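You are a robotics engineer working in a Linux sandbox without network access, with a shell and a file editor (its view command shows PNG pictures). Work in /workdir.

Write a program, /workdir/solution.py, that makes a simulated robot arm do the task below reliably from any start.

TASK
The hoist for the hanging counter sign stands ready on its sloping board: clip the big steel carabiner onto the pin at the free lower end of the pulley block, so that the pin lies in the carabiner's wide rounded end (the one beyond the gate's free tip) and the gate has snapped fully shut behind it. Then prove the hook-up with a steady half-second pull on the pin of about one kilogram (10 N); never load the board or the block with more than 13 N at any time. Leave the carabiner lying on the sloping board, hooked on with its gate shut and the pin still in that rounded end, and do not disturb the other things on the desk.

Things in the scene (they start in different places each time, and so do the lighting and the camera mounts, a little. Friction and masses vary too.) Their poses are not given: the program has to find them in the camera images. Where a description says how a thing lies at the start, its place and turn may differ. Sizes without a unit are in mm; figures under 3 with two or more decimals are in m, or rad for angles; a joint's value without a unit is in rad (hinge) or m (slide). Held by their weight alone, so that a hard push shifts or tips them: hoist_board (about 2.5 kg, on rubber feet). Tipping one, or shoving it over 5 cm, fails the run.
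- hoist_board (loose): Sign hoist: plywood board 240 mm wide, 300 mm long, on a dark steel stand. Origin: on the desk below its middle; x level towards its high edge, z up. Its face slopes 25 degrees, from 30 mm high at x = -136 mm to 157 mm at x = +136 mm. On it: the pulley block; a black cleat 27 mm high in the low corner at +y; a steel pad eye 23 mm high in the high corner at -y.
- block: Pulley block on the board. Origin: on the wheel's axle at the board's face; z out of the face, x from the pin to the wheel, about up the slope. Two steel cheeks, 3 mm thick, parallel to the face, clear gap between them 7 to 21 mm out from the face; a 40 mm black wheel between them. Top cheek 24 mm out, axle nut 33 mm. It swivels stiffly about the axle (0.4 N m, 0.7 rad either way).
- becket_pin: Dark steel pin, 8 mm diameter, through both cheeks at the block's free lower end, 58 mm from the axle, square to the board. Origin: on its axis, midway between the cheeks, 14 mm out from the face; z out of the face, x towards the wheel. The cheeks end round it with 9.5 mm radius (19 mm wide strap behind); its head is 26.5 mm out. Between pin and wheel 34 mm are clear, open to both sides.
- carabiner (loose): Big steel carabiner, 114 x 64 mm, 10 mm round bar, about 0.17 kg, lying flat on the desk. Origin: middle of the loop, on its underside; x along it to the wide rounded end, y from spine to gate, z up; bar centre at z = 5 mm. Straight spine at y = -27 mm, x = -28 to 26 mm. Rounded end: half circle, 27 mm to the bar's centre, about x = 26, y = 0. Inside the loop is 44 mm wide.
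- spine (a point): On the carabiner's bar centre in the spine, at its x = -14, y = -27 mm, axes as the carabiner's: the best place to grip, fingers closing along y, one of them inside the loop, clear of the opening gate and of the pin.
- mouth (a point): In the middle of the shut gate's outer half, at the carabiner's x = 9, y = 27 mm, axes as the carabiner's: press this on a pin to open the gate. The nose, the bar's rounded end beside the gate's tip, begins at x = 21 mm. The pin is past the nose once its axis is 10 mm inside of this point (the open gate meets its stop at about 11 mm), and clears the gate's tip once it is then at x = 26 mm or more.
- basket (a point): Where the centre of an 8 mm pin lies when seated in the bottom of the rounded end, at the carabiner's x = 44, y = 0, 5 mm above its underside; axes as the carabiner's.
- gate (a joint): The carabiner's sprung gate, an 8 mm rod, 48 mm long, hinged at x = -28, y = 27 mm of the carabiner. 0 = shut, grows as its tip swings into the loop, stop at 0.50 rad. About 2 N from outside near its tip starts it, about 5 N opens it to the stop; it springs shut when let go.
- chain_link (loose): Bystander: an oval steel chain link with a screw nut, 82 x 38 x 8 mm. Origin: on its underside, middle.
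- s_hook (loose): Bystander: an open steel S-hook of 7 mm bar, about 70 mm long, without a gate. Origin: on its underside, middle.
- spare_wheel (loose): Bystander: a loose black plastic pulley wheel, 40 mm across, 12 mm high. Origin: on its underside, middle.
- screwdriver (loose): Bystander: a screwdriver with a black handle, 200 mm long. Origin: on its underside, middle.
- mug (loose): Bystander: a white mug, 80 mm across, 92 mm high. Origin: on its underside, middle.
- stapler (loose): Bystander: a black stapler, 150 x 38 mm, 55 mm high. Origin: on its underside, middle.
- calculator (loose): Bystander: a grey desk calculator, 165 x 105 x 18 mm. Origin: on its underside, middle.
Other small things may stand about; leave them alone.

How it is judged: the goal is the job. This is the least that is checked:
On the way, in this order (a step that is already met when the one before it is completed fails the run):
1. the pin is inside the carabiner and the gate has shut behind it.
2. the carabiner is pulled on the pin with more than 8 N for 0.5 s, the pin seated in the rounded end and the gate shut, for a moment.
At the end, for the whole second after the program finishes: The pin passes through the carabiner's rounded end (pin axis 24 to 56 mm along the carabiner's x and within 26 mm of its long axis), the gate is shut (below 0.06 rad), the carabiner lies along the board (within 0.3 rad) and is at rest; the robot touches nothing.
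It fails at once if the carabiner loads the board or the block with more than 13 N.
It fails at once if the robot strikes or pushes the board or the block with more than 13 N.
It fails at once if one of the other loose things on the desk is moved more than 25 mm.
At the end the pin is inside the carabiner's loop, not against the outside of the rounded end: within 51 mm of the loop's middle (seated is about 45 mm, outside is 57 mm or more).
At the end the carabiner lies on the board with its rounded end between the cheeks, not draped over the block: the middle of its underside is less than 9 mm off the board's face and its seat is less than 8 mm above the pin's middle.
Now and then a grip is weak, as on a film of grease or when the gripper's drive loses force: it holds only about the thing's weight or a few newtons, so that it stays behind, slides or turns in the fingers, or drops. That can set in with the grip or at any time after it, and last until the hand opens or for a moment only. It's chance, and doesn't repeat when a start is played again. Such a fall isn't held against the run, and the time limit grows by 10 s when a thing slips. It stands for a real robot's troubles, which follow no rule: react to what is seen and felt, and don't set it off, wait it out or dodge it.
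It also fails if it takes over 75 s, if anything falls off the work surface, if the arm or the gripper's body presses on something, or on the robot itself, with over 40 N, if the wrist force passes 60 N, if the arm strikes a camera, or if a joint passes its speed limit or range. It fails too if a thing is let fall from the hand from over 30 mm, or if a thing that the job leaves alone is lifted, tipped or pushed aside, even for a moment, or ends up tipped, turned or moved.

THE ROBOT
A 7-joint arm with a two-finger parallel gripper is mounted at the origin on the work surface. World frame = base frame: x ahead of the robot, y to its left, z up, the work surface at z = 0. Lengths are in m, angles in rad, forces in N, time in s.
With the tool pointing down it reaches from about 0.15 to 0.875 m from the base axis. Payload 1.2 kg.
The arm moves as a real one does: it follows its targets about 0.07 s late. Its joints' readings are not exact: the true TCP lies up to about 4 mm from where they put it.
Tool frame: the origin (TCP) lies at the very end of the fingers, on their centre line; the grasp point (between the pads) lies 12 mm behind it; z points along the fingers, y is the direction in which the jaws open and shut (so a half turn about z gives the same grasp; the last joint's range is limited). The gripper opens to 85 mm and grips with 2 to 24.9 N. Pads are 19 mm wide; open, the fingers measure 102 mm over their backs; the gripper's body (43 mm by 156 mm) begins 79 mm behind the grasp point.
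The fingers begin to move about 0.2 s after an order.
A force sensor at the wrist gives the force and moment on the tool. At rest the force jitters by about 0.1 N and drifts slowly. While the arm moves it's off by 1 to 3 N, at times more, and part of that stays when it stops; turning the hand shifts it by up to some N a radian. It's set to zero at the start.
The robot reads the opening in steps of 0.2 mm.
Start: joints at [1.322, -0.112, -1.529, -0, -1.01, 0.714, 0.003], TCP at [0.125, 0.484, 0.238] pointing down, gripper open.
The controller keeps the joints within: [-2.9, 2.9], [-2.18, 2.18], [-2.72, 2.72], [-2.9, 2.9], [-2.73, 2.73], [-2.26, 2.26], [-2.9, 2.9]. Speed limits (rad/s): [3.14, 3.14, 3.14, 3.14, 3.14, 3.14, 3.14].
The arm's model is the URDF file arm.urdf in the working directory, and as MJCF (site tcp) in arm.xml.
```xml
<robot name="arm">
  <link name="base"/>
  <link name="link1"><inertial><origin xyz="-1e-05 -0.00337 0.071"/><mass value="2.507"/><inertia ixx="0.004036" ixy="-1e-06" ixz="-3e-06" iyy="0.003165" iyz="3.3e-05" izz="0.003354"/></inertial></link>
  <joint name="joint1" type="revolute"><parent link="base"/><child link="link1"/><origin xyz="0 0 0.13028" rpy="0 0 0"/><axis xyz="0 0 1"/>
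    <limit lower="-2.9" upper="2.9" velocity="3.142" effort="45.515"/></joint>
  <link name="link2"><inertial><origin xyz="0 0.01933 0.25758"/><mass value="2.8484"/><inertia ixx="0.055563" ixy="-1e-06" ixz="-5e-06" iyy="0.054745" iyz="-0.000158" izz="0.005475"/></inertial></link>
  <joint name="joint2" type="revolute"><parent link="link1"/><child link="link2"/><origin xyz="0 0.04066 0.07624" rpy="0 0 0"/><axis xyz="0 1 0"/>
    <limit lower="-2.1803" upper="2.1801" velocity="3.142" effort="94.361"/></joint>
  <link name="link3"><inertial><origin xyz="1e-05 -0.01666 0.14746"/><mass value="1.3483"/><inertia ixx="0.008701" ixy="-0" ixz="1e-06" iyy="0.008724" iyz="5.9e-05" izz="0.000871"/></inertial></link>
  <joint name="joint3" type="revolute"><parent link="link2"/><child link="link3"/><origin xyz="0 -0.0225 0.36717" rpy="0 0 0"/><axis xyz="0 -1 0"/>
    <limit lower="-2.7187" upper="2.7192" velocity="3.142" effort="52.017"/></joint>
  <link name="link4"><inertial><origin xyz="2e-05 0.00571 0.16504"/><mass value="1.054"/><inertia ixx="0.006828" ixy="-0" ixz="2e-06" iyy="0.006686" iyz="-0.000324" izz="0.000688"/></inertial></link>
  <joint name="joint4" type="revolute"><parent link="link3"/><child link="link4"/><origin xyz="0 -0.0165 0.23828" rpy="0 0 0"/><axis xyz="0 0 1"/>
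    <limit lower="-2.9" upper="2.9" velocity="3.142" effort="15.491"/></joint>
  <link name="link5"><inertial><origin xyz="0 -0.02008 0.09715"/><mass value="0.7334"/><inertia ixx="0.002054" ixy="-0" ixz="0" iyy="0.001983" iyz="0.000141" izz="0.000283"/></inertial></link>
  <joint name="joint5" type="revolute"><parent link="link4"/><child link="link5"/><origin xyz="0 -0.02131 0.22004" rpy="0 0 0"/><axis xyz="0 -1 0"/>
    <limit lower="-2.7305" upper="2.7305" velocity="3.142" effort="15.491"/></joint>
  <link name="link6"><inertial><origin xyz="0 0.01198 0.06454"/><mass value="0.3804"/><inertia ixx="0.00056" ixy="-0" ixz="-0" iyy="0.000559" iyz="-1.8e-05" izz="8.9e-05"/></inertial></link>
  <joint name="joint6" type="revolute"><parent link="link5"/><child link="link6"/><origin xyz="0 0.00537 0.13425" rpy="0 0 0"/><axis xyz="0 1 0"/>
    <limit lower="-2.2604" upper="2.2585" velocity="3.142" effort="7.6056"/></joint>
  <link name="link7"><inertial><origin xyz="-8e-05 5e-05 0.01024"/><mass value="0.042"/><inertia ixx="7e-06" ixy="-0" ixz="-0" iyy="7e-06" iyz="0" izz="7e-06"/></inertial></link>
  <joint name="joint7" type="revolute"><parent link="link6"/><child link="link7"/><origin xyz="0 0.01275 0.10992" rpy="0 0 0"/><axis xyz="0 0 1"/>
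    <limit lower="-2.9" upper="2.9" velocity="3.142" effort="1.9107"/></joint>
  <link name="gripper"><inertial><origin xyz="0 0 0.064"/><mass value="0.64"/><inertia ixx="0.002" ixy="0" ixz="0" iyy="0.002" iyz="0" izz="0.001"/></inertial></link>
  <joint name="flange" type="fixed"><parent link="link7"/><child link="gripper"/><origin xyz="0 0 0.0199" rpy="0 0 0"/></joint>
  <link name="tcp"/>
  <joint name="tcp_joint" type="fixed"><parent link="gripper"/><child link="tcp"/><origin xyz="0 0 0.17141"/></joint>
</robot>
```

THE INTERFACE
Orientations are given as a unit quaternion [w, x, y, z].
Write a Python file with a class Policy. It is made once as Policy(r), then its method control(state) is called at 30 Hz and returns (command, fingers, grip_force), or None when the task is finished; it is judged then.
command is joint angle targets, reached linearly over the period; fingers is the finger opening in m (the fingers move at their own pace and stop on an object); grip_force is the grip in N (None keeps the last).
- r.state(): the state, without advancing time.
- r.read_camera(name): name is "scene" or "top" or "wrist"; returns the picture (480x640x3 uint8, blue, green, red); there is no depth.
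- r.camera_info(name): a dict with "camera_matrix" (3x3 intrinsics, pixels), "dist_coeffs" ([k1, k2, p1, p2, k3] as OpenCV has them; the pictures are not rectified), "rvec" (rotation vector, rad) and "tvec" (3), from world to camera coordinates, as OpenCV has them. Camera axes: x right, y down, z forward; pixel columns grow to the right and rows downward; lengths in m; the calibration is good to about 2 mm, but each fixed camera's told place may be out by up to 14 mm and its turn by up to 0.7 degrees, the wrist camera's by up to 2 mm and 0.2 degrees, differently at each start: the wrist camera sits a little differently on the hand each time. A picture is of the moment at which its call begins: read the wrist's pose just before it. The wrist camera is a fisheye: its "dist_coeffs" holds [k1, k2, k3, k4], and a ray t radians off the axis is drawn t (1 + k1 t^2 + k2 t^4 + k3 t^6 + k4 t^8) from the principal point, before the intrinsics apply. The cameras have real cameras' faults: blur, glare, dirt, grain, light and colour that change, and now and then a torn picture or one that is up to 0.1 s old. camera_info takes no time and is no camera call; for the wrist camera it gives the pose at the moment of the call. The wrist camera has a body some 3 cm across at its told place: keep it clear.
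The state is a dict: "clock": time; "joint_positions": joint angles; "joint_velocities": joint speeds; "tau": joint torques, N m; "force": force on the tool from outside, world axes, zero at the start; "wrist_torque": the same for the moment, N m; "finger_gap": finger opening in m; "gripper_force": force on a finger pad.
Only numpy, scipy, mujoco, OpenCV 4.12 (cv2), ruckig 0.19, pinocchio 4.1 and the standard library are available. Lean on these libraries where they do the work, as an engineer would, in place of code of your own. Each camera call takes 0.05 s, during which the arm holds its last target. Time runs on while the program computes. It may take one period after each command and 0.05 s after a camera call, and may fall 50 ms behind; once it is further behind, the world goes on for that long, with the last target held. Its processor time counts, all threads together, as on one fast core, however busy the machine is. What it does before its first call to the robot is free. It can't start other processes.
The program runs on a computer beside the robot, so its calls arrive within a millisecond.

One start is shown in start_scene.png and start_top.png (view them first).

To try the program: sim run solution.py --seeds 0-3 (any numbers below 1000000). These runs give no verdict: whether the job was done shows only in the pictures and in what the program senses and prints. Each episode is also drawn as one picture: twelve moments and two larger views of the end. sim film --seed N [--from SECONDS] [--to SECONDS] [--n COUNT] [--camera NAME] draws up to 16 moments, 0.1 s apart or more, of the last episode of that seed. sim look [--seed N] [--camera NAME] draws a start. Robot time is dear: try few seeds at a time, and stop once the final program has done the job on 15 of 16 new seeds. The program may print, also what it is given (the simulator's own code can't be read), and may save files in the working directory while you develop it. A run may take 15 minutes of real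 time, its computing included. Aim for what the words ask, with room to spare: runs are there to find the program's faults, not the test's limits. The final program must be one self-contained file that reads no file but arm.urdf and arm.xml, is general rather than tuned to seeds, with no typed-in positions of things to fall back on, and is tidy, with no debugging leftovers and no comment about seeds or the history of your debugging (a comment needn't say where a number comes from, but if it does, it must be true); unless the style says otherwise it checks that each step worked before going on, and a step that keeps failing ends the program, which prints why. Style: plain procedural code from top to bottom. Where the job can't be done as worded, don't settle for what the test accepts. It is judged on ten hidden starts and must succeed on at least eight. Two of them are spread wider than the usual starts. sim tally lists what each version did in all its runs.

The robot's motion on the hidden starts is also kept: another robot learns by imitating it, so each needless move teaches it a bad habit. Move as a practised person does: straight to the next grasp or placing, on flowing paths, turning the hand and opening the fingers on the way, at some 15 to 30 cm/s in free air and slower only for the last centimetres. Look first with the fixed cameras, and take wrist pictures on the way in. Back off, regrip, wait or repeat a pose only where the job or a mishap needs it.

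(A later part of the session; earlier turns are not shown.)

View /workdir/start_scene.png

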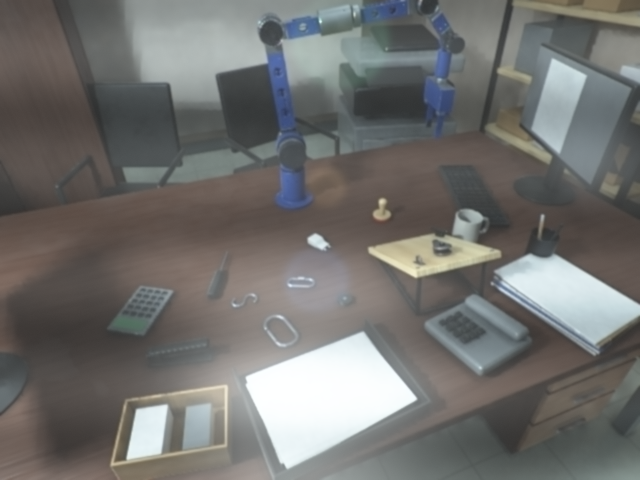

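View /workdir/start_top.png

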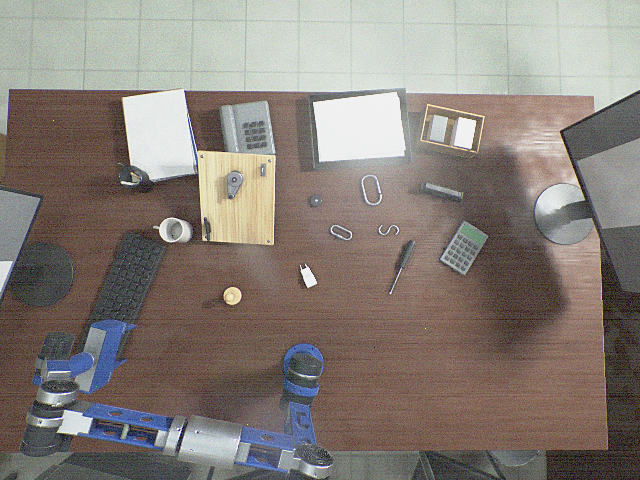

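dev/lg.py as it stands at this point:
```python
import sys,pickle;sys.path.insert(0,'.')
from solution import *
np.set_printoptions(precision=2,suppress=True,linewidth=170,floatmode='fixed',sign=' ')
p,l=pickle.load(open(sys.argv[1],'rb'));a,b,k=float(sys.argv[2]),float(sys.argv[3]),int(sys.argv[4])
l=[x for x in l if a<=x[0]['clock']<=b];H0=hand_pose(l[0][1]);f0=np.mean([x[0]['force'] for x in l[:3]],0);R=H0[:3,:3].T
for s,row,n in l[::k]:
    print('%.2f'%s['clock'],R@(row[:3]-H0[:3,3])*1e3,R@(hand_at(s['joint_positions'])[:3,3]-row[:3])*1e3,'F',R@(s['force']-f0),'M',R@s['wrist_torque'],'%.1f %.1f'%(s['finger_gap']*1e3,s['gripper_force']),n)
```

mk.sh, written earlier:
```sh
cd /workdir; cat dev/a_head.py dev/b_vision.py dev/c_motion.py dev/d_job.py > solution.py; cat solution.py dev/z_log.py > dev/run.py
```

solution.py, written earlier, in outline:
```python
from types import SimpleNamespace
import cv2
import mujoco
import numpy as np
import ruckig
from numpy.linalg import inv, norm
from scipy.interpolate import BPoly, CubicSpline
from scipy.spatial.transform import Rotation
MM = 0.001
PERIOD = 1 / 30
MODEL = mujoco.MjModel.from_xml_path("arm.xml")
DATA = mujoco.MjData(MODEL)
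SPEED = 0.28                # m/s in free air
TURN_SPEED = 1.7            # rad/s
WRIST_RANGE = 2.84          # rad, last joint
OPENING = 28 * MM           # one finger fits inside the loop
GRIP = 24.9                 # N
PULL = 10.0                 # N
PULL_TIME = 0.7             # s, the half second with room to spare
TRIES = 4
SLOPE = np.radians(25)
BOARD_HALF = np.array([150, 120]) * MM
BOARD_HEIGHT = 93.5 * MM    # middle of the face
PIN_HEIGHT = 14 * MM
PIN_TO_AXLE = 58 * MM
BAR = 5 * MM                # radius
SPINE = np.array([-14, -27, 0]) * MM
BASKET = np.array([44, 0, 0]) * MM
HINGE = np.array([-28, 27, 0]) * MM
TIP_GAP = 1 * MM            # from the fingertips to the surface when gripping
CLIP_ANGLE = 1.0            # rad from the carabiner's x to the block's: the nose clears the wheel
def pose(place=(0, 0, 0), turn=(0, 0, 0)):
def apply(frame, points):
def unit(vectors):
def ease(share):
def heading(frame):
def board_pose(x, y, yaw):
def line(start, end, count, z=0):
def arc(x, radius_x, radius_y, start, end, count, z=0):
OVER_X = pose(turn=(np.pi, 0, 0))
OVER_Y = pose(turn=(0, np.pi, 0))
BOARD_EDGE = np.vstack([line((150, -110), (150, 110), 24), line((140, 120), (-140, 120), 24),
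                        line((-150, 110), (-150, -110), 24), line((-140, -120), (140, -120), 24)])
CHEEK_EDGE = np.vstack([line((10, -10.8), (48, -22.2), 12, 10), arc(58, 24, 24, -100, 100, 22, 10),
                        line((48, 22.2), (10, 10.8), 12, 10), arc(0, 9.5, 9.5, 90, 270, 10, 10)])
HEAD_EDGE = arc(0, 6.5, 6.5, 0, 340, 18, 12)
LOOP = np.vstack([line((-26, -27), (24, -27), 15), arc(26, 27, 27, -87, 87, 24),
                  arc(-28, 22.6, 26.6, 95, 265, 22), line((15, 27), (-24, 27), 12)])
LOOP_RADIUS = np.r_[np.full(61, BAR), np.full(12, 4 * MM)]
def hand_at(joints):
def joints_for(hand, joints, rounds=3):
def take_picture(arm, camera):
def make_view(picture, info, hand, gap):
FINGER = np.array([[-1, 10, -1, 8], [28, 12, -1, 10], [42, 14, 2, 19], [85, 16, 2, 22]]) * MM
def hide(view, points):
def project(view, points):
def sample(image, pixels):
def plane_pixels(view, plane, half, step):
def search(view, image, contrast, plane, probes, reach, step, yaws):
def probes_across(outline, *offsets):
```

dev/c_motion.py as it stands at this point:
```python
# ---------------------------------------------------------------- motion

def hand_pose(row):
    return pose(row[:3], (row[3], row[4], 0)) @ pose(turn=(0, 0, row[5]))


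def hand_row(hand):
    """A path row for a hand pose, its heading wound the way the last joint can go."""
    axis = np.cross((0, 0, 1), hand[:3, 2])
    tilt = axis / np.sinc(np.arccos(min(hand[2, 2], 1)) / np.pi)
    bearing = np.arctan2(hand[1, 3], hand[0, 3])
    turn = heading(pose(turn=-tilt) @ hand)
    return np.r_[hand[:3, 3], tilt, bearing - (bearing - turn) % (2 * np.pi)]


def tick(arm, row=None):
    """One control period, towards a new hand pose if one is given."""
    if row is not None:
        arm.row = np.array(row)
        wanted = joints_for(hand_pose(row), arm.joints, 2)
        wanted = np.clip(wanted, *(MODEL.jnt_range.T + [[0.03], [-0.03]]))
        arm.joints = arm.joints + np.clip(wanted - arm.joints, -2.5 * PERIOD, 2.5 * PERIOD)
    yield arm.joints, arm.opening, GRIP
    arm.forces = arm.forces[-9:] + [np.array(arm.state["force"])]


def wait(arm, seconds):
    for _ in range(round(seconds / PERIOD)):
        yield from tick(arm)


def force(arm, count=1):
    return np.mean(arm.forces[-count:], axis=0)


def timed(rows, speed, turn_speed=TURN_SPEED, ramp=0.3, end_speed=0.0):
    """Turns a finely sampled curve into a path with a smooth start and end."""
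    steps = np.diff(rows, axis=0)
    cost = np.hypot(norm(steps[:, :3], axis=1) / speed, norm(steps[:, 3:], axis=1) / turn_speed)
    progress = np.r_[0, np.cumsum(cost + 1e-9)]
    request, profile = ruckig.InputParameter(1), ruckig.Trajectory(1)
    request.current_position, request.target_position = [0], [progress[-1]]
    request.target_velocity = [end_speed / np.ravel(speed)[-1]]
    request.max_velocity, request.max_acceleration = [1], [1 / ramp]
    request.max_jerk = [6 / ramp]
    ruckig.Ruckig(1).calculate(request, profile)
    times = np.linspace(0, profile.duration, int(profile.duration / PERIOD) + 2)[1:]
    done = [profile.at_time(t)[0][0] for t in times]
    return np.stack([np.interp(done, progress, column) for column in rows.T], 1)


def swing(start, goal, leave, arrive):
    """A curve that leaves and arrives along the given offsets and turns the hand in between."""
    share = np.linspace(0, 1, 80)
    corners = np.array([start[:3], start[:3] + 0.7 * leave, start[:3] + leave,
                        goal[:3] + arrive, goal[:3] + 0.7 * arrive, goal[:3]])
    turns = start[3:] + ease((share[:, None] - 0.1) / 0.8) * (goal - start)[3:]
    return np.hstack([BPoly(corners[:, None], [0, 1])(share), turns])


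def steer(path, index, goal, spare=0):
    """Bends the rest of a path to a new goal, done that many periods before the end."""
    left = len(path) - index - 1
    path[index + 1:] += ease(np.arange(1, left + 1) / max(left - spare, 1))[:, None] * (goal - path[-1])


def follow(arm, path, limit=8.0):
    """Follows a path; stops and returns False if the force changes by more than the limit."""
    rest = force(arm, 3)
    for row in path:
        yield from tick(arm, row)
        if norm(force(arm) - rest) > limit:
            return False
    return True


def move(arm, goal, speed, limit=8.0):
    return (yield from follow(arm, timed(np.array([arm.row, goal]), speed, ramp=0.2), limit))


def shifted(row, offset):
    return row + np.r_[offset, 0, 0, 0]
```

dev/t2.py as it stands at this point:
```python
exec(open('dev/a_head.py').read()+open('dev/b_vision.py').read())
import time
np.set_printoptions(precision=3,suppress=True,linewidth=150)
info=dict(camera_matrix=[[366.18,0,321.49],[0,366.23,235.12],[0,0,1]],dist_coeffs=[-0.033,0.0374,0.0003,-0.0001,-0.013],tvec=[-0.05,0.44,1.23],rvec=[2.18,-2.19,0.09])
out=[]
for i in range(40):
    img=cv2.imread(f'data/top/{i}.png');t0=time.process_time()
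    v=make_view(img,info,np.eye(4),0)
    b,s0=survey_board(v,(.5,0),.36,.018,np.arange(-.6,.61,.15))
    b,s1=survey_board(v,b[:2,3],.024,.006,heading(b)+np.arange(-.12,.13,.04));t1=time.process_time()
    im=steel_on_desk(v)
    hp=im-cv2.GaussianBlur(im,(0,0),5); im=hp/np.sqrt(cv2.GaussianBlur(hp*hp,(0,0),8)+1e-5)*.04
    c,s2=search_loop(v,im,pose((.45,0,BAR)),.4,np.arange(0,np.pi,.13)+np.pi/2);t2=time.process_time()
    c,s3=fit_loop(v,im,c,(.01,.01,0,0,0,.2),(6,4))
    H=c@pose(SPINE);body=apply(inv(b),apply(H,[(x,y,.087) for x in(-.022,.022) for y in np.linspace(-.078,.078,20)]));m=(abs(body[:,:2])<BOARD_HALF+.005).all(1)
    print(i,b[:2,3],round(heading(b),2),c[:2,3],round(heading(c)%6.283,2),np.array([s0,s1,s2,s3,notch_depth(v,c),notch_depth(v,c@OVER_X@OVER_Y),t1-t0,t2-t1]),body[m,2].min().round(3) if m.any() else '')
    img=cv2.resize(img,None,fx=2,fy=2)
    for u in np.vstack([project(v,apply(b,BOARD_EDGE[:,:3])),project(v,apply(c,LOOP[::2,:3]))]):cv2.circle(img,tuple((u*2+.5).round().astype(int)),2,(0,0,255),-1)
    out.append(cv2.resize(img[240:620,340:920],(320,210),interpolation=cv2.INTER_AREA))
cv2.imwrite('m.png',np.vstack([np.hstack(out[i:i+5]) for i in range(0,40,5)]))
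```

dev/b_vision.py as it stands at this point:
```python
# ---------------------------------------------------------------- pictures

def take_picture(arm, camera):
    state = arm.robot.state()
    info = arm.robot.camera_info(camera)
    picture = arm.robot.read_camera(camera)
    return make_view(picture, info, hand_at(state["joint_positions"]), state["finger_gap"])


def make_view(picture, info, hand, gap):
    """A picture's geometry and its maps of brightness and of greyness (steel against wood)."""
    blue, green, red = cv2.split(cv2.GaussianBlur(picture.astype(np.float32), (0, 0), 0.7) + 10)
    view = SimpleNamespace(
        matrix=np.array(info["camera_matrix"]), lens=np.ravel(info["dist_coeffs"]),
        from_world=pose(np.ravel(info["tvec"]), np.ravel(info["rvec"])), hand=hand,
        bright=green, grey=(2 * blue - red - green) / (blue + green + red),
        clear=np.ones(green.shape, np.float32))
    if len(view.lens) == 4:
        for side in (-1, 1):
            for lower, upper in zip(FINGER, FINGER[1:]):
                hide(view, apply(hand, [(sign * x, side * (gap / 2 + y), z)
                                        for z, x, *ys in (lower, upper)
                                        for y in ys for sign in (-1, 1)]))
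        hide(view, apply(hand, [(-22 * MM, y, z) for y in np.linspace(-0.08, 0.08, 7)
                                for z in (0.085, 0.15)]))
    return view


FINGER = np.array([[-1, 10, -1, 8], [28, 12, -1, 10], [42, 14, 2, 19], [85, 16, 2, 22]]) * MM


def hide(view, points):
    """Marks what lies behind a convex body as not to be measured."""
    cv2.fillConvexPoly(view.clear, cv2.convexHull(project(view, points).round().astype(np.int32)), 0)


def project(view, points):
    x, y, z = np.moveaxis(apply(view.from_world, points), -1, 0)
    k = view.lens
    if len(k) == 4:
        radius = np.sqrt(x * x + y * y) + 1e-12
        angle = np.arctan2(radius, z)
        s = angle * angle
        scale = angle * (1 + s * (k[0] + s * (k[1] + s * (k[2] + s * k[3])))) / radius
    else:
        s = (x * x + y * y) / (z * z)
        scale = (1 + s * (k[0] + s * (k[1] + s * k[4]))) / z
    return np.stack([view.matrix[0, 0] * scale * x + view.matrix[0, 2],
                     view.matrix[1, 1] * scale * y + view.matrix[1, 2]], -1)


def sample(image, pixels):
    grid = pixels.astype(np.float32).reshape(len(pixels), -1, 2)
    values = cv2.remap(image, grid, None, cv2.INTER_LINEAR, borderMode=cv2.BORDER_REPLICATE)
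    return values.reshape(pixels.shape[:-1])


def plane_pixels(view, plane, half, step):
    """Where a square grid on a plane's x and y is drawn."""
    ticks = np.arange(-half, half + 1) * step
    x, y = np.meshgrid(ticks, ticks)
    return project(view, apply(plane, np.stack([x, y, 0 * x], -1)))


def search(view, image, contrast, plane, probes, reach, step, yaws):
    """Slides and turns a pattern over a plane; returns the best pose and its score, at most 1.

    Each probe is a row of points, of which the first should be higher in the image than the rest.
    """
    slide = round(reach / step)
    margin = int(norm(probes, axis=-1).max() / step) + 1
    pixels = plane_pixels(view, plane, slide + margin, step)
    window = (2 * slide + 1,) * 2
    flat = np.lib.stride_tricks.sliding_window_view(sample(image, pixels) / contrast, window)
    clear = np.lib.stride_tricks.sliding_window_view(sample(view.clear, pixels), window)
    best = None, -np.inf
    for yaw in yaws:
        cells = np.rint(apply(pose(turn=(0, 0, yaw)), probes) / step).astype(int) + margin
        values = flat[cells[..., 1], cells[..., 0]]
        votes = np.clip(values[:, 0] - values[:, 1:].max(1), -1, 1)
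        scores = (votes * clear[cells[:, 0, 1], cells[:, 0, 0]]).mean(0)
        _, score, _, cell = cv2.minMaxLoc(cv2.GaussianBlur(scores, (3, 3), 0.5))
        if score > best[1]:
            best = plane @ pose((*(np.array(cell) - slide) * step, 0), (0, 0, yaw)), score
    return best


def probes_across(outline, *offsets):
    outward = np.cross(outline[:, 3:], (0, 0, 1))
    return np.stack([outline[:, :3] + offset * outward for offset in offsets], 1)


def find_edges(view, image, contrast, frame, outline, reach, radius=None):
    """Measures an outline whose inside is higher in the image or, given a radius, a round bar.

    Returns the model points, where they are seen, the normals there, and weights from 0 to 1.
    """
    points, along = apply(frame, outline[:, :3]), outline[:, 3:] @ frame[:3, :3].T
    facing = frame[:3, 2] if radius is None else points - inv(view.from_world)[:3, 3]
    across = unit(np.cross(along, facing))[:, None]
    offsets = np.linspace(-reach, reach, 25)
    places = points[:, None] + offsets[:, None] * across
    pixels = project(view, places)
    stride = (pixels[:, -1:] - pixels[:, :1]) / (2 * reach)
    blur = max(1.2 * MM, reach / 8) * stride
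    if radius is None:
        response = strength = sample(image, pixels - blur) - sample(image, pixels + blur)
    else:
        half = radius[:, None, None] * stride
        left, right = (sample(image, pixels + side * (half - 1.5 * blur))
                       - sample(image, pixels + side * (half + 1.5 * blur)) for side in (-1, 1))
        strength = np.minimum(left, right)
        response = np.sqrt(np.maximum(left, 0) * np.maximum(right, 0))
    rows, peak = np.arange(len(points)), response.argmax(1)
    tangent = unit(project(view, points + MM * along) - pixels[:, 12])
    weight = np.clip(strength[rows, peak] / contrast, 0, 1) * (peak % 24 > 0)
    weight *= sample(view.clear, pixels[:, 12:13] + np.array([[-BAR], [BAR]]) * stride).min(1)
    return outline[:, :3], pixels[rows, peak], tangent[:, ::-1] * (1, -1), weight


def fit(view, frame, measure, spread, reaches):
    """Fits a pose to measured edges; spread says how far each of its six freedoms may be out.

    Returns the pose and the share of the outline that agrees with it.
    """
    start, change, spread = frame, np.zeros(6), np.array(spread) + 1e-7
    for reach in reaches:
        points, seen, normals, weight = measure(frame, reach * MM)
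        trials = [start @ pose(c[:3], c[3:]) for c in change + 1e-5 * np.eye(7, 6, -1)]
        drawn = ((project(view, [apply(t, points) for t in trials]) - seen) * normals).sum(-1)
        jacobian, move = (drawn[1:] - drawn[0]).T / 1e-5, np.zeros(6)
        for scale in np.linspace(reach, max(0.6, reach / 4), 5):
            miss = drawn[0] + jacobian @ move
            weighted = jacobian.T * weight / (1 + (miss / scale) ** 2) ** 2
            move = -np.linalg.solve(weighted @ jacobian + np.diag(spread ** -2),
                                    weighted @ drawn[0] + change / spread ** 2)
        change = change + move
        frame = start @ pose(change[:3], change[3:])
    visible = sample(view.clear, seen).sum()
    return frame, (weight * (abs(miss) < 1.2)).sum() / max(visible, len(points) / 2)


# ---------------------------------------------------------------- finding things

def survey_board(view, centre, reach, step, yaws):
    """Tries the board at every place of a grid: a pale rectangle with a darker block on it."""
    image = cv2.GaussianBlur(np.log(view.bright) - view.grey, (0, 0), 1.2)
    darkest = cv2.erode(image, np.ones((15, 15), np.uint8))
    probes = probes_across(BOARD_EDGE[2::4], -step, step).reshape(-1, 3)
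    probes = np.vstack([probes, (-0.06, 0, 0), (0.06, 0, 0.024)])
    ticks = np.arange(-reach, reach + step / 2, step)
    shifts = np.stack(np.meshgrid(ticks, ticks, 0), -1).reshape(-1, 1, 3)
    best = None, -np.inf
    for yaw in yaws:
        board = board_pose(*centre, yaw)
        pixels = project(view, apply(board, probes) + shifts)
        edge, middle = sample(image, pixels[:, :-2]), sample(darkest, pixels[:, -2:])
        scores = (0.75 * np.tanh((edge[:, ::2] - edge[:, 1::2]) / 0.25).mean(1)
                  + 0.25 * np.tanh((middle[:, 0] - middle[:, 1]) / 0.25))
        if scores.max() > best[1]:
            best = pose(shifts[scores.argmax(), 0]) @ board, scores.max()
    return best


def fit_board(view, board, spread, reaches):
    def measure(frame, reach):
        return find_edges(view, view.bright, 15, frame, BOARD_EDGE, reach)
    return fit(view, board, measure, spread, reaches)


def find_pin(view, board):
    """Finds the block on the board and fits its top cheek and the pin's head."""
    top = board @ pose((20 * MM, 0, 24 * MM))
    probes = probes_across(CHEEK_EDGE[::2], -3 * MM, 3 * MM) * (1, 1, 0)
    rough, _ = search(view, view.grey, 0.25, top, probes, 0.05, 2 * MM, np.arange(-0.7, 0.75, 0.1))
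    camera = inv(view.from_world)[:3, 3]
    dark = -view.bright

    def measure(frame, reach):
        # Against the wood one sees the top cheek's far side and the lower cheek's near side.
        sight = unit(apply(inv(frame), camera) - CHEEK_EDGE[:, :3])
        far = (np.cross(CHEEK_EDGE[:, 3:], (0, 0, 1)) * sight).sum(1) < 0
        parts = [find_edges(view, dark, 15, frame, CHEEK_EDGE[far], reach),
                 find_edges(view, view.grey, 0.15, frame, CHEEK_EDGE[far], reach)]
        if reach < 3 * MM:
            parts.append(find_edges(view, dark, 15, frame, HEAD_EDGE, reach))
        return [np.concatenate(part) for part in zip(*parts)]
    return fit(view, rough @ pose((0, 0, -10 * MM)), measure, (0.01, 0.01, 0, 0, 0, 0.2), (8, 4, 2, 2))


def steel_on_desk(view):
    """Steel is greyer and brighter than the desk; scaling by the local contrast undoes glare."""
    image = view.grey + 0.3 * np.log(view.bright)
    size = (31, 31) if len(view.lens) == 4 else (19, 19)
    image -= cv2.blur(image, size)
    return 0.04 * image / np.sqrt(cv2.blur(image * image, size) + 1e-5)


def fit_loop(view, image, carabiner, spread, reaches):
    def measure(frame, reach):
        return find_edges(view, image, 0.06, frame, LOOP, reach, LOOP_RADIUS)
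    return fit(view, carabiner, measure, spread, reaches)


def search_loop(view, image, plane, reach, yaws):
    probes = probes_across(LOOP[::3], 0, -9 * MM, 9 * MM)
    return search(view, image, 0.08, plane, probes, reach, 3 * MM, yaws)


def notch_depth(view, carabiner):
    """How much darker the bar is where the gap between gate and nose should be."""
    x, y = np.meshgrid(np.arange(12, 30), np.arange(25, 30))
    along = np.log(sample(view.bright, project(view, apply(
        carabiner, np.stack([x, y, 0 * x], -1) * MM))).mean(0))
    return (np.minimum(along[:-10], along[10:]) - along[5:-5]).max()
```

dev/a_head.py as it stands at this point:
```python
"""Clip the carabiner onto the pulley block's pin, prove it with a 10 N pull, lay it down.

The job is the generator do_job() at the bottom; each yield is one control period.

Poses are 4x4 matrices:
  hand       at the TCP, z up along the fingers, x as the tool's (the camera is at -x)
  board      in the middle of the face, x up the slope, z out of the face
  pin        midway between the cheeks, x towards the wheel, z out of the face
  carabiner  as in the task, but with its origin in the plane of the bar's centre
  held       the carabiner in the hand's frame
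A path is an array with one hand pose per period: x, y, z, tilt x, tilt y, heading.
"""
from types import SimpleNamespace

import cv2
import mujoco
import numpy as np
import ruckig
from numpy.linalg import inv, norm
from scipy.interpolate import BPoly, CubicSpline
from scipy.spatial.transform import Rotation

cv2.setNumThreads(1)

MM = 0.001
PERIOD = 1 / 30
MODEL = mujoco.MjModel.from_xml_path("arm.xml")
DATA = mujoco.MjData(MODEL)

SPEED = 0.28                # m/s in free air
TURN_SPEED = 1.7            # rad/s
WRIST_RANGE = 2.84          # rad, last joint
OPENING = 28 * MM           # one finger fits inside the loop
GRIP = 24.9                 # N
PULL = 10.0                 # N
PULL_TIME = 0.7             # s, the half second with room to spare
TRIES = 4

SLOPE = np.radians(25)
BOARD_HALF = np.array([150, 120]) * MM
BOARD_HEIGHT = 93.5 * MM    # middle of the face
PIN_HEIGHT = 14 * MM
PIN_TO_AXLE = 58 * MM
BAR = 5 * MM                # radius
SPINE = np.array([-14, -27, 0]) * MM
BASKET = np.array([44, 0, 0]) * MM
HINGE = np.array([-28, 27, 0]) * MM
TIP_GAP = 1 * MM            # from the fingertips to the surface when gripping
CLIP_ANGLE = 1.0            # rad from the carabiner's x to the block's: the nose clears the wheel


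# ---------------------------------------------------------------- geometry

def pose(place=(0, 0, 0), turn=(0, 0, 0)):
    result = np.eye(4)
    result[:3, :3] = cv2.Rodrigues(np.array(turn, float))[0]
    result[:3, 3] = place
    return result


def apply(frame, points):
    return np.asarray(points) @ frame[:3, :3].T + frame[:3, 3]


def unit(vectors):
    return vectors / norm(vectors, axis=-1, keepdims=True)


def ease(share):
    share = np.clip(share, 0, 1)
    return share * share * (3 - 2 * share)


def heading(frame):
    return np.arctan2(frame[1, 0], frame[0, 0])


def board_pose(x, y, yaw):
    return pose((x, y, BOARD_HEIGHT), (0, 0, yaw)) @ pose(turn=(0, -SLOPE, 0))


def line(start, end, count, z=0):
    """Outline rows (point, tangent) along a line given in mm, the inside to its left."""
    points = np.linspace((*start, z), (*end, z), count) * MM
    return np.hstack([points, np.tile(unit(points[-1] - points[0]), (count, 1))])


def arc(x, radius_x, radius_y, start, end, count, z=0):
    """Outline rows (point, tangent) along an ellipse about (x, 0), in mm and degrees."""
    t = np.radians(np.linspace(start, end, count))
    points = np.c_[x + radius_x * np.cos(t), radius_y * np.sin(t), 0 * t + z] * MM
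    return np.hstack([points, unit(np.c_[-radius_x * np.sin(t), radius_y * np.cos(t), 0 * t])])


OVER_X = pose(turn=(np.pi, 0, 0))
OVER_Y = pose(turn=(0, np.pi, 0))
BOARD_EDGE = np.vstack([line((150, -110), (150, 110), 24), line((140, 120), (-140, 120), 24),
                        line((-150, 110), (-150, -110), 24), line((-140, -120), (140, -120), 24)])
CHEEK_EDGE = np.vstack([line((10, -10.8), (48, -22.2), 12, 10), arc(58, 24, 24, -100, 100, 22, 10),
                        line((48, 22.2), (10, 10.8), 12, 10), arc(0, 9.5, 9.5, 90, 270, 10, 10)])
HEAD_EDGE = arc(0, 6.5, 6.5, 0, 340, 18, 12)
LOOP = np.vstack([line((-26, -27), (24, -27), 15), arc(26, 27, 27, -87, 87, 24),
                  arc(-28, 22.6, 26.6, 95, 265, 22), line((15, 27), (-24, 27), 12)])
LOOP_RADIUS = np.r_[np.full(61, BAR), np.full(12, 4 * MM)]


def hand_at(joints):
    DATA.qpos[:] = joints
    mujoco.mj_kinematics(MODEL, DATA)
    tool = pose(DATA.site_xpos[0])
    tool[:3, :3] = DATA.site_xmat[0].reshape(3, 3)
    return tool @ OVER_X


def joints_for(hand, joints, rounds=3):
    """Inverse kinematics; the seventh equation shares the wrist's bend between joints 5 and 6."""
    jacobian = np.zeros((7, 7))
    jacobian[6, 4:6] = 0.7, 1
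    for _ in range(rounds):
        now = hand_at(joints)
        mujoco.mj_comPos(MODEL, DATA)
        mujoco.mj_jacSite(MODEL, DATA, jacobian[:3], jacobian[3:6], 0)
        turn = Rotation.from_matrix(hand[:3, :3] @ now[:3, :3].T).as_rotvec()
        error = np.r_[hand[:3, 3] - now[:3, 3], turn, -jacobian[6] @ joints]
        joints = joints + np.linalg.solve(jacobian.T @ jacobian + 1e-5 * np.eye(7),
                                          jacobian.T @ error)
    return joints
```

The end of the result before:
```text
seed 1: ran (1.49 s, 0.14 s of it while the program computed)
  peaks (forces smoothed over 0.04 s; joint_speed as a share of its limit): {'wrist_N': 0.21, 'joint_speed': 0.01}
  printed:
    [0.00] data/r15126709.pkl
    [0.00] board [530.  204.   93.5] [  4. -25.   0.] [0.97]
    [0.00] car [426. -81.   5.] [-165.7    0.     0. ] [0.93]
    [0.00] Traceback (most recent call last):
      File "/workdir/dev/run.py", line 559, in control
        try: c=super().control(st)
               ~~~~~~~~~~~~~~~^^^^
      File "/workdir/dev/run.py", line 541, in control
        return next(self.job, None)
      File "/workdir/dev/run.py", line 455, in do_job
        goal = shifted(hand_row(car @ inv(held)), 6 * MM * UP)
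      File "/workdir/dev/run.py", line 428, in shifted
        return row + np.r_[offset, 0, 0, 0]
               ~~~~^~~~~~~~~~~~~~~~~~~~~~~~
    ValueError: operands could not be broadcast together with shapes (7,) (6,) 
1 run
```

```bash
cd /workdir; sed -i 's/hand\[:3, 3\], tilt, bearing/hand[:3, 3], tilt[:2], bearing/' dev/c_motion.py; sh dev/mk.sh; sim run dev/run.py --seeds 1
```

```text
seed 1: ran (11.02 s, 0.15 s of it while the program computed)
  peaks (forces smoothed over 0.04 s; joint_speed as a share of its limit): {'wrist_N': 10.32, 'joint_speed': 0.38}
  printed:
    [0.00] data/r15135812.pkl
    [0.00] board [530.  204.   93.5] [  4. -25.   0.] [0.97]
    [0.00] car [426. -81.   5.] [-165.7    0.     0. ] [0.93]
    [2.27] board [536.5 187.8  94.5] [  4.2 -24.9   0.5] [0.95 0.89]
    [2.27] pin [546.8 180.6 114.4] [ 13.6 -24.7  -3.4] [0.37]
    [2.27] car [434.8 -98.2   3.6] [-165.3    0.    -0. ] [0.93 1.   0.31 0.02]
    [2.88] car [436.4 -96.    4.3] [-165.3    0.    -0. ] [0.76 0.95 0.6  0.02]
    [4.00] touch 4.0 0.0004483205478441332 -0.0014999999999934636
    [4.73] gap 0.009234000000000001 25.461402124001324
    [7.52] board [537.8 185.7  92.6] [  5.  -24.8   0.3] [0.77]
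    [7.52] pin [533.1 178.5 105.6] [  9.9 -24.8  -1.8] [0.41]
    [7.52] held [14.2 25.8  3.6] [ 0.2  0.1 -0.1] [0.82]
    [7.52] board [537.8 185.6  92.6] [  4.9 -24.9   0.3] [0.78]
    [7.52] pin [536.8 173.4 107. ] [ 20.6 -24.1  -6.2] [0.1]
    [7.52] held [14.2 25.8  3.7] [ 0.2  0.5 -0.1] [0.79]
    [7.52] clip 7.5167 0.21999999999999997
    [9.72] blocked
seed 1 drawn, picture: /workdir/pics/film_5_1.png
1 run
```

```bash
cd /workdir; cat > dev/t3.py <<'E'
import sys,pickle;sys.path.insert(0,'.')
from solution import *
p,l=pickle.load(open(sys.argv[1],'rb'))
out=[]
for n,s,i,im in p[2:7]:
    v=make_view(im,i,hand_at(s['joint_positions']),s['finger_gap'])
    z=lambda a:cv2.resize(a[200:360,300:460],(640,640),interpolation=cv2.INTER_CUBIC)
    c=cv2.convertScaleAbs(z(im),alpha=1.4);cv2.drawContours(c,cv2.findContours((z(v.clear)<.5).astype('B'),1,1)[0],-1,(0,0,255))
    out.append(c)
out.append(cv2.cvtColor(np.clip(z(v.grey)*400+180,0,255).astype('B'),8))
cv2.imwrite('m.png',np.vstack([np.hstack(out[:3]),np.hstack(out[3:])]))
E
python3 dev/t3.py data/r15135812.pkl; python3 dev/lg.py data/r15135812.pkl 3.4 4.9 1
```

View /workdir/m.png

```text
3.40 [ 0.00  0.00  0.00] [ 0.27 -1.02  2.66] F [-0.05 -0.08 -0.04] M [-0.01 -0.02  0.01] 28.0 0.0 
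3.43 [ 0.00  0.00 -0.50] [-0.15 -1.24  2.06] F [ 0.05  0.05 -0.04] M [ 0.02 -0.02 -0.00] 28.0 0.0 
3.47 [ 0.00  0.00 -1.00] [-0.56 -1.47  1.89] F [-0.01  0.03  0.08] M [ 0.02 -0.03  0.01] 28.0 0.0 
3.50 [ 0.00  0.00 -1.50] [-0.95 -1.66  1.94] F [-0.12 -0.33 -0.27] M [ 0.01 -0.01  0.01] 28.0 0.0 
3.53 [ 0.00  0.00 -2.00] [-1.25 -1.75  2.06] F [-0.24 -1.07 -0.07] M [-0.05  0.01  0.01] 28.0 0.0 
3.57 [ 0.00  0.00 -2.50] [-1.20 -1.32  2.14] F [ 0.02 -0.09 -0.40] M [ 0.02 -0.02  0.00] 28.0 0.0 
3.60 [ 0.00  0.00 -3.00] [-1.12 -1.04  2.18] F [-0.23 -0.12 -0.42] M [ 0.01 -0.01  0.00] 28.0 0.0 
3.63 [ 0.00  0.00 -3.50] [-0.99 -0.82  2.15] F [-0.30 -0.10 -0.28] M [ 0.01 -0.02  0.00] 28.0 0.0 
3.67 [ 0.00  0.00 -4.00] [-0.86 -0.64  2.10] F [ 0.09 -0.33 -0.19] M [ 0.00 -0.02  0.00] 28.0 0.0 
3.70 [ 0.00  0.00 -4.50] [-0.73 -0.50  2.03] F [ 0.05 -0.04 -0.38] M [ 0.02 -0.01  0.01] 28.0 0.0 
3.73 [ 0.00  0.00 -5.00] [-0.62 -0.39  1.96] F [-0.04 -0.25 -0.24] M [ 0.01 -0.01 -0.01] 28.0 0.0 
3.77 [ 0.00  0.00 -5.50] [-0.52 -0.31  1.88] F [-0.04 -0.54 -0.50] M [ 0.01 -0.02  0.00] 28.0 0.0 
3.80 [ 0.00  0.00 -6.00] [-0.44 -0.26  1.82] F [-0.26 -0.30 -0.20] M [ 0.01 -0.02 -0.01] 28.0 0.0 
3.83 [ 0.00  0.00 -6.50] [-0.37 -0.22  1.75] F [ 0.04 -0.40 -0.34] M [ 0.00 -0.02 -0.00] 28.0 0.0 
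3.87 [ 0.00  0.00 -7.00] [-0.31 -0.19  1.69] F [ 0.11 -0.39 -0.30] M [ 0.01 -0.02  0.00] 28.0 0.0 
3.90 [ 0.00  0.00 -7.50] [-0.25 -0.15  1.64] F [ 0.31 -0.39  0.09] M [ 0.02 -0.02 -0.00] 28.0 0.0 
3.93 [ 0.00  0.00 -8.00] [-0.20 -0.12  1.60] F [ 0.23 -0.36 -0.10] M [ 0.02 -0.02  0.02] 28.0 0.0 
3.97 [ 0.00  0.00 -8.50] [-0.26 -0.01  2.02] F [-0.04 -0.12  0.79] M [ 0.02 -0.03  0.00] 28.0 0.0 
4.00 [ 0.00  0.00 -5.55] [-0.30  0.04 -1.00] F [ 0.28 -0.48  8.73] M [ 0.10 -0.02 -0.00] 28.0 4.9 
4.03 [ 0.00  0.00 -5.55] [-0.29  0.04 -0.98] F [ 0.29 -0.31  4.08] M [ 0.01 -0.06 -0.01] 28.0 1.8 wait
4.07 [ 0.00  0.00 -5.55] [-0.30  0.05 -0.98] F [-0.16 -0.40  5.58] M [ 0.05 -0.04  0.00] 28.0 2.8 wait
4.10 [ 0.00  0.00 -5.55] [-0.30  0.04 -0.98] F [ 0.20 -0.42  3.76] M [ 0.02 -0.00 -0.00] 28.0 1.9 wait
4.13 [ 0.00  0.00 -5.55] [-0.30  0.05 -0.98] F [ 0.02 -0.34  4.69] M [ 0.01 -0.02 -0.00] 28.0 2.4 wait
4.17 [ 0.00  0.00 -5.55] [-0.30  0.04 -0.98] F [ 0.20 -0.40  5.17] M [ 0.01 -0.01  0.00] 28.0 2.7 wait
4.20 [ 0.00  0.00 -5.55] [-0.29  0.04 -0.98] F [ 0.07 -0.30  5.31] M [ 0.01 -0.01  0.00] 28.0 2.7 wait
4.23 [ 0.00  0.00 -5.55] [-0.30  0.10 -0.98] F [ 0.06 -0.01  5.58] M [ 0.00 -0.01  0.00] 26.6 2.8 wait
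4.27 [ 0.00  0.00 -5.55] [-0.30  0.12 -0.99] F [ 0.11 -0.24  5.53] M [-0.01 -0.02  0.01] 23.7 2.8 wait
4.30 [ 0.00  0.00 -5.55] [-0.30  0.12 -0.99] F [ 0.20 -0.43  5.50] M [ 0.01 -0.01 -0.01] 20.1 2.8 wait
4.33 [ 0.00  0.00 -5.55] [-0.30  0.12 -0.99] F [-0.03 -0.38  5.50] M [-0.00 -0.00  0.01] 16.0 2.8 wait
4.37 [ 0.00  0.00 -5.55] [-0.30  0.24 -0.98] F [ 0.07  0.30  4.55] M [-0.02 -0.03  0.00] 11.8 2.5 wait
4.40 [ 0.00  0.00 -5.55] [-0.27  0.16 -0.99] F [ 0.02 -0.33  5.26] M [-0.07 -0.00 -0.01] 9.2 25.4 wait
4.43 [ 0.00  0.00 -5.55] [-0.28  0.16 -0.99] F [ 0.19  0.23  5.65] M [ 0.06 -0.05 -0.00] 9.2 25.5 wait
4.47 [ 0.00  0.00 -5.55] [-0.28  0.16 -0.99] F [ 0.04 -0.29  5.38] M [-0.03 -0.01  0.01] 9.2 25.4 wait
4.50 [ 0.00  0.00 -5.55] [-0.28  0.16 -0.99] F [-0.03 -0.24  5.73] M [-0.01 -0.00 -0.00] 9.2 25.5 wait
4.53 [ 0.00  0.00 -5.55] [-0.28  0.16 -0.99] F [ 0.14 -0.16  5.38] M [ 0.00 -0.02  0.00] 9.2 25.5 wait
4.57 [ 0.00  0.00 -5.55] [-0.28  0.16 -0.99] F [ 0.12 -0.17  5.39] M [ 0.00 -0.03  0.01] 9.2 25.5 wait
4.60 [ 0.00  0.00 -5.55] [-0.28  0.16 -0.99] F [-0.02 -0.06  5.31] M [-0.00 -0.00  0.00] 9.2 25.5 wait
4.63 [ 0.00  0.00 -5.55] [-0.28  0.16 -0.99] F [-0.04 -0.21  5.34] M [ 0.00 -0.01 -0.00] 9.2 25.5 wait
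4.67 [ 0.00  0.00 -5.55] [-0.29  0.16 -0.99] F [ 0.23  0.00  5.44] M [ 0.00 -0.01 -0.00] 9.2 25.5 wait
4.70 [ 0.00  0.00 -5.55] [-0.29  0.16 -0.98] F [ 0.35 -0.07  5.43] M [ 0.01 -0.01  0.01] 9.2 25.5 wait
4.73 [-0.00 -0.00 -5.52] [-0.28  0.16 -1.02] F [ 0.17  0.00  5.39] M [ 0.00 -0.02  0.00] 9.2 25.5 
4.77 [-0.00 -0.00 -5.29] [-0.28  0.16 -1.26] F [ 0.04 -0.39  5.33] M [ 0.01 -0.02 -0.00] 9.2 25.5 
4.80 [-0.00 -0.00 -4.65] [-0.28  0.16 -1.89] F [-0.05 -0.25  5.49] M [-0.00 -0.01  0.02] 9.2 25.5 
4.83 [-0.00 -0.00 -3.42] [-0.28  0.16 -3.11] F [ 0.11 -0.09  5.06] M [ 0.01 -0.01 -0.00] 9.2 25.3 
4.87 [-0.00 -0.00 -1.40] [-0.29  0.15 -5.12] F [-0.28  0.14  3.32] M [ 0.02  0.05  0.01] 9.2 25.4 
4.90 [-0.00 -0.00  1.60] [-0.19  0.09 -8.07] F [-1.23  0.42 -0.92] M [ 0.07  0.15  0.01] 9.2 24.9
```

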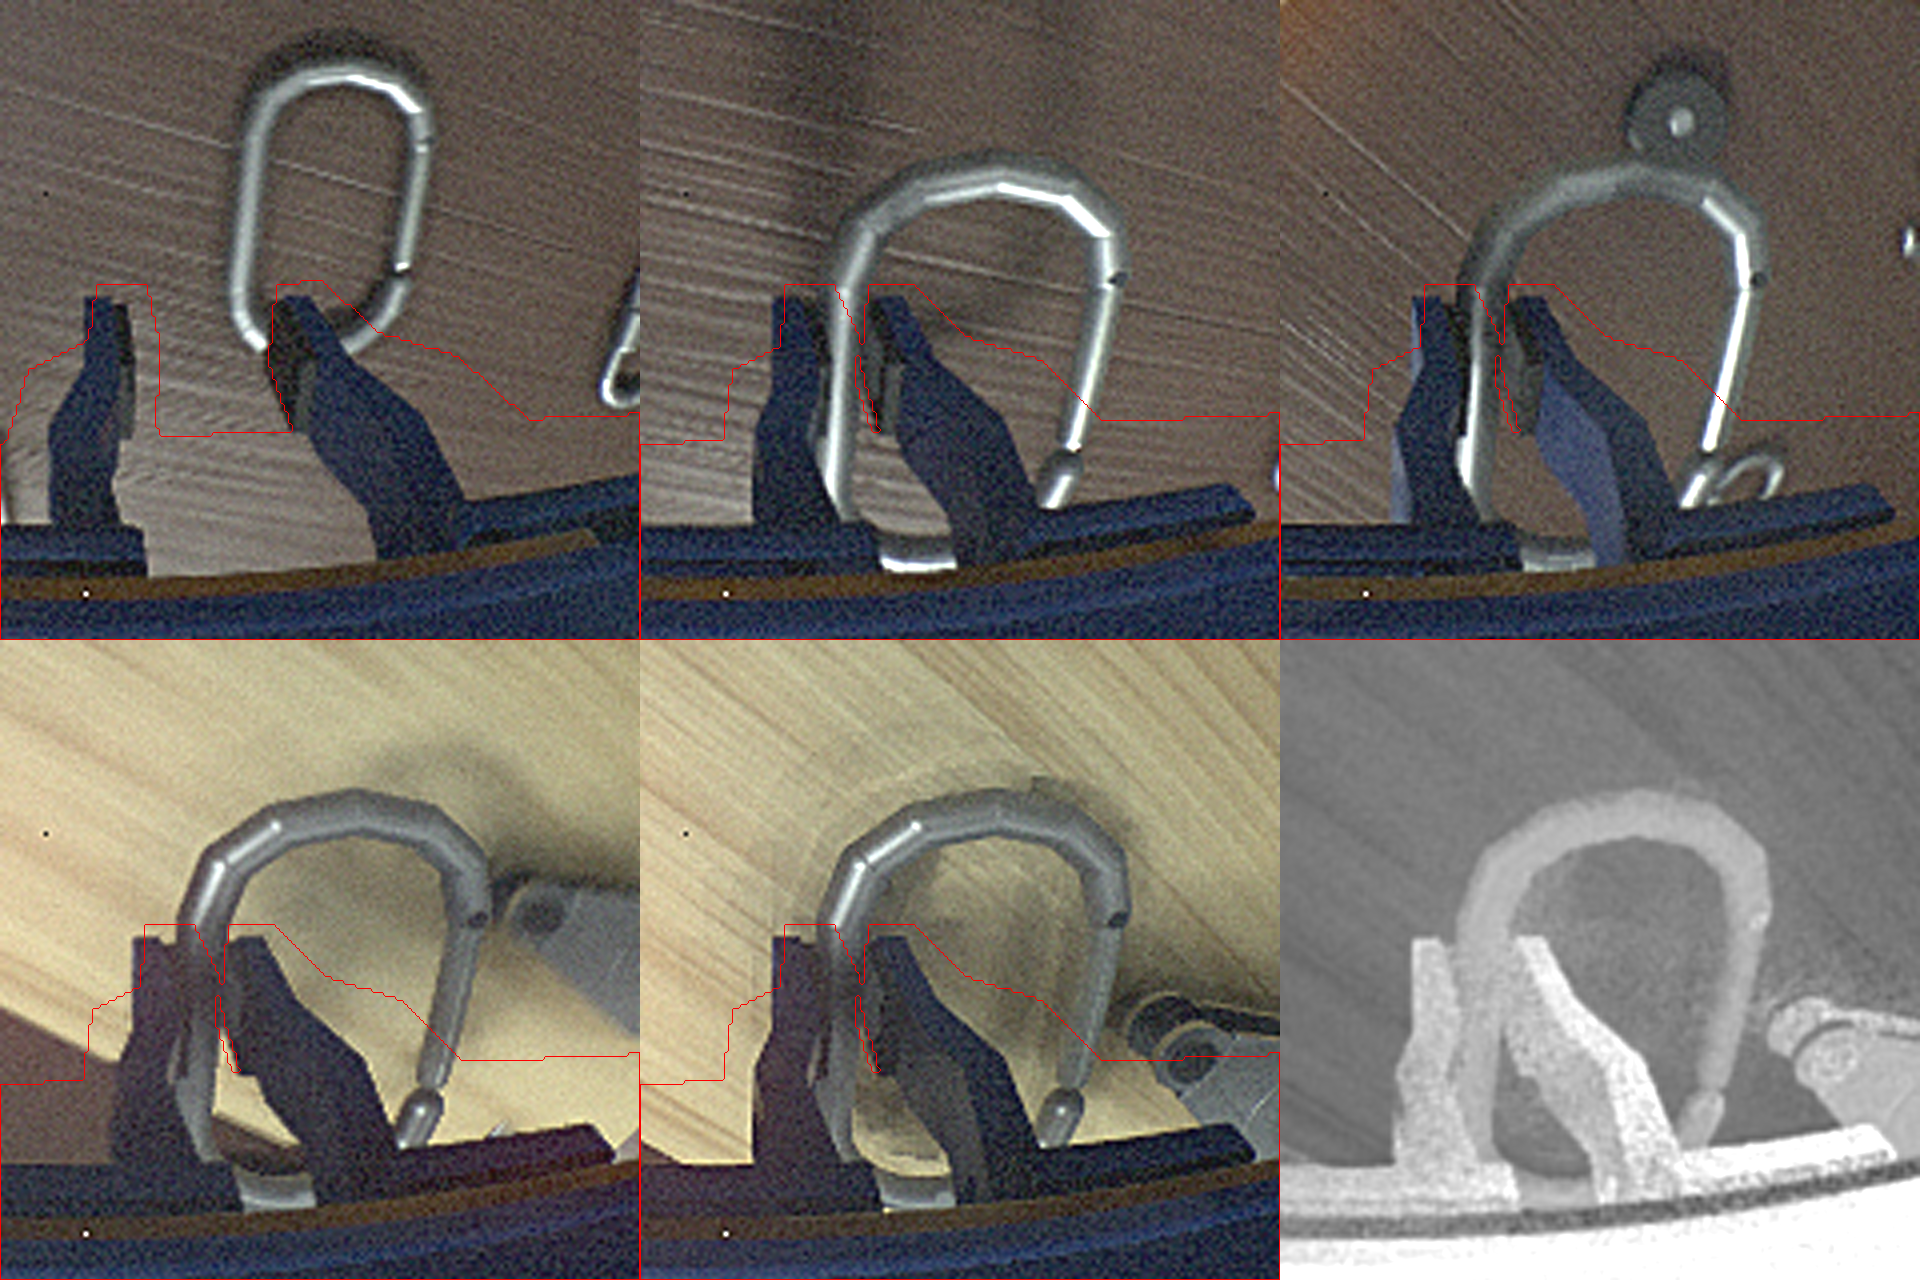

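```bash
cd /workdir; python3 - <<'E'
s=open('dev/b_vision.py').read()
s=s.replace('''        hide(view, apply(hand, [(-22 * MM, y, z) for y in np.linspace(-0.08, 0.08, 7)
                                for z in (0.085, 0.15)]))
''','''        cv2.fillPoly(view.clear, [project(view, apply(hand, BODY)).astype(np.int32)], 0)
''')
s=s.replace('''FINGER = np.array([[-1, 10, -1, 8], [28, 12, -1, 10], [42, 14, 2, 19], [85, 16, 2, 22]]) * MM


''','')
open('dev/b_vision.py','w').write(s)
s=open('dev/a_head.py').read()
s=s.replace('''

def hand_at''','''# What the gripper hides: finger sections (height, half width, inside, back) and the body's side.
FINGER = np.array([[0, 9, -1, 9], [26, 9, -1, 9], [42, 9, 2, 16], [75, 10, 2, 16]]) * MM
BODY = np.vstack([line((-22, -80), (-22, 80), 12, 79), line((-22, 80), (-22, -80), 12, 150)])[:, :3]


def hand_at''',1)
open('dev/a_head.py','w').write(s)
E
sh dev/mk.sh; sim run dev/run.py --seeds 1-3
```

```text
seed 1: ran (11.02 s, 0.16 s of it while the program computed)
  peaks (forces smoothed over 0.04 s; joint_speed as a share of its limit): {'wrist_N': 10.56, 'joint_speed': 0.38}
  printed:
    [0.00] data/r15255426.pkl
    [0.00] board [530.  204.   93.5] [  4. -25.   0.] [0.97]
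    [0.00] car [426. -81.   5.] [-165.7    0.     0. ] [0.93]
    [2.27] board [536.5 187.2  95.5] [  4.  -24.7   0.7] [0.95 0.88]
    [2.27] pin [546.7 180.4 115.2] [ 12.3 -24.5  -2.8] [0.33]
    [2.27] car [434.7 -98.    3.8] [-165.3    0.    -0. ] [0.92 0.99 0.29 0.02]
    [2.89] car [436.3 -95.7   5.4] [-165.6    0.    -0. ] [0.78 0.96 0.54 0.01]
    [4.01] touch 4.0083 0.00044859036761615845 -0.0014999999999960952
    [4.74] gap 0.009234000000000001 25.56240290956339
    [7.49] board [537.8 185.7  92.4] [  5.  -24.7   0.3] [0.78]
    [7.49] pin [533.4 178.8 105.5] [ 15.6 -24.4  -4.1] [0.28]
    [7.49] held [14.2 25.9  3.7] [ 0.3  0.2 -0.1] [0.9]
    [7.49] board [537.9 185.4  92.5] [  4.9 -24.7   0.4] [0.79]
    [7.49] pin [536.2 179.3 106.8] [ 15.2 -24.4  -3.9] [0.19]
    [7.49] held [14.3 25.9  3.7] [ 0.3  0.1 -0.3] [0.88]
    [7.49] clip 7.4917 0.12000000000000001
    [9.72] blocked
seed 2: ran (12.62 s, 0.16 s of it while the program computed)
  peaks (forces smoothed over 0.04 s; joint_speed as a share of its limit): {'wrist_N': 9.92, 'joint_speed': 0.26}
  printed:
    [0.00] data/r15255438.pkl
    [0.00] board [554.  216.   93.5] [ -8.6 -25.    0. ] [0.98]
    [0.00] car [ 513. -303.    5.] [-150.8    0.     0. ] [0.92]
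    [2.88] board [539.8 201.9  94.3] [ -8.9 -25.    0.2] [0.85 0.64]
    [2.88] pin [551.4 210.9 114.5] [-13.5 -24.9   2.2] [0.46]
    [2.88] car [ 498.  -305.4    4. ] [-150.4    0.    -0. ] [ 0.93  0.99  0.45 -0.  ]
    [3.62] car [ 499.  -302.3    5.7] [-151.1    0.    -0. ] [0.72 0.83 0.71 0.04]
    [4.74] touch 4.7417 0.00048392723599047227 -0.0014999999999982844
    [5.47] gap 0.009234000000000001 25.008000408530506
    [8.66] board [540.5 211.9  93.9] [ -8.6 -24.9   0.1] [1.]
    [8.66] pin [535.4 225.7 106.1] [-20.8 -24.3   5.3] [0.37]
    [8.66] held [14.5 27.   3.9] [ 0.2 -0.  -0.6] [0.76]
    [8.66] board [540.5 211.7  94.1] [ -8.5 -24.7   0.2] [0.99]
    [8.66] pin [539.1 224.4 108.1] [-20.5 -24.2   5.2] [0.3]
    [8.66] held [14.2 27.1  3.8] [ 0.1 -0.2 -0.8] [0.79]
    [8.66] clip 8.6583 0
    [11.32] blocked
seed 3: ran (23.56 s, 0.17 s of it while the program computed)
  peaks (forces smoothed over 0.04 s; joint_speed as a share of its limit): {'wrist_N': 9.03, 'joint_speed': 0.34}
  printed:
    [0.00] data/r15255417.pkl
    [0.00] board [458.   84.   93.5] [  2.3 -25.   -0. ] [0.98]
    [0.00] car [ 342. -294.    5.] [-143.4    0.     0. ] [0.88]
    [2.69] board [459.1  93.1  94.9] [  1.4 -24.7   0.1] [0.94 0.92]
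    [2.69] pin [469.1 105.7 115.1] [-11.6 -24.1   5.5] [0.38]
    [2.69] car [ 341.2 -282.4    4.6] [-141.5    0.    -0. ] [0.62 0.91 0.59 0.  ]
    [3.38] car [ 342.5 -280.1    6. ] [-141.5    0.     0. ] [0.76 0.89 0.87 0.02]
    [4.49] touch 4.4917 0.0004501516773663117 -0.0015000000000007356
    [5.22] gap 0.009234000000000001 24.947491893544793
    [8.01] board [457.5  94.4  94.5] [  1.7 -24.5   0.1] [0.94]
    [8.01] pin [455.3 117.7 109.3] [-19.9 -22.9   8.9] [0.46]
    [8.01] held [14.5 27.   4. ] [-0.1 -0.   0.4] [0.93]
    [8.01] board [457.5  94.3  94.6] [  1.7 -24.4   0.2] [0.94]
    [8.01] pin [450.4 118.  107.2] [-18.5 -23.    8.4] [0.47]
    [8.01] held [14.5 27.   4.1] [-0.1  0.   0.6] [0.88]
    [8.01] clip 8.0083 0
    [12.78] pull 12.775
    [19.49] pulled 19.4917
    [20.81] open 20.8083
seed 1 drawn, picture: /workdir/pics/film_8_1.png
seed 2 drawn, picture: /workdir/pics/film_8_2.png
seed 3 drawn, picture: /workdir/pics/film_8_3.png
3 run
```

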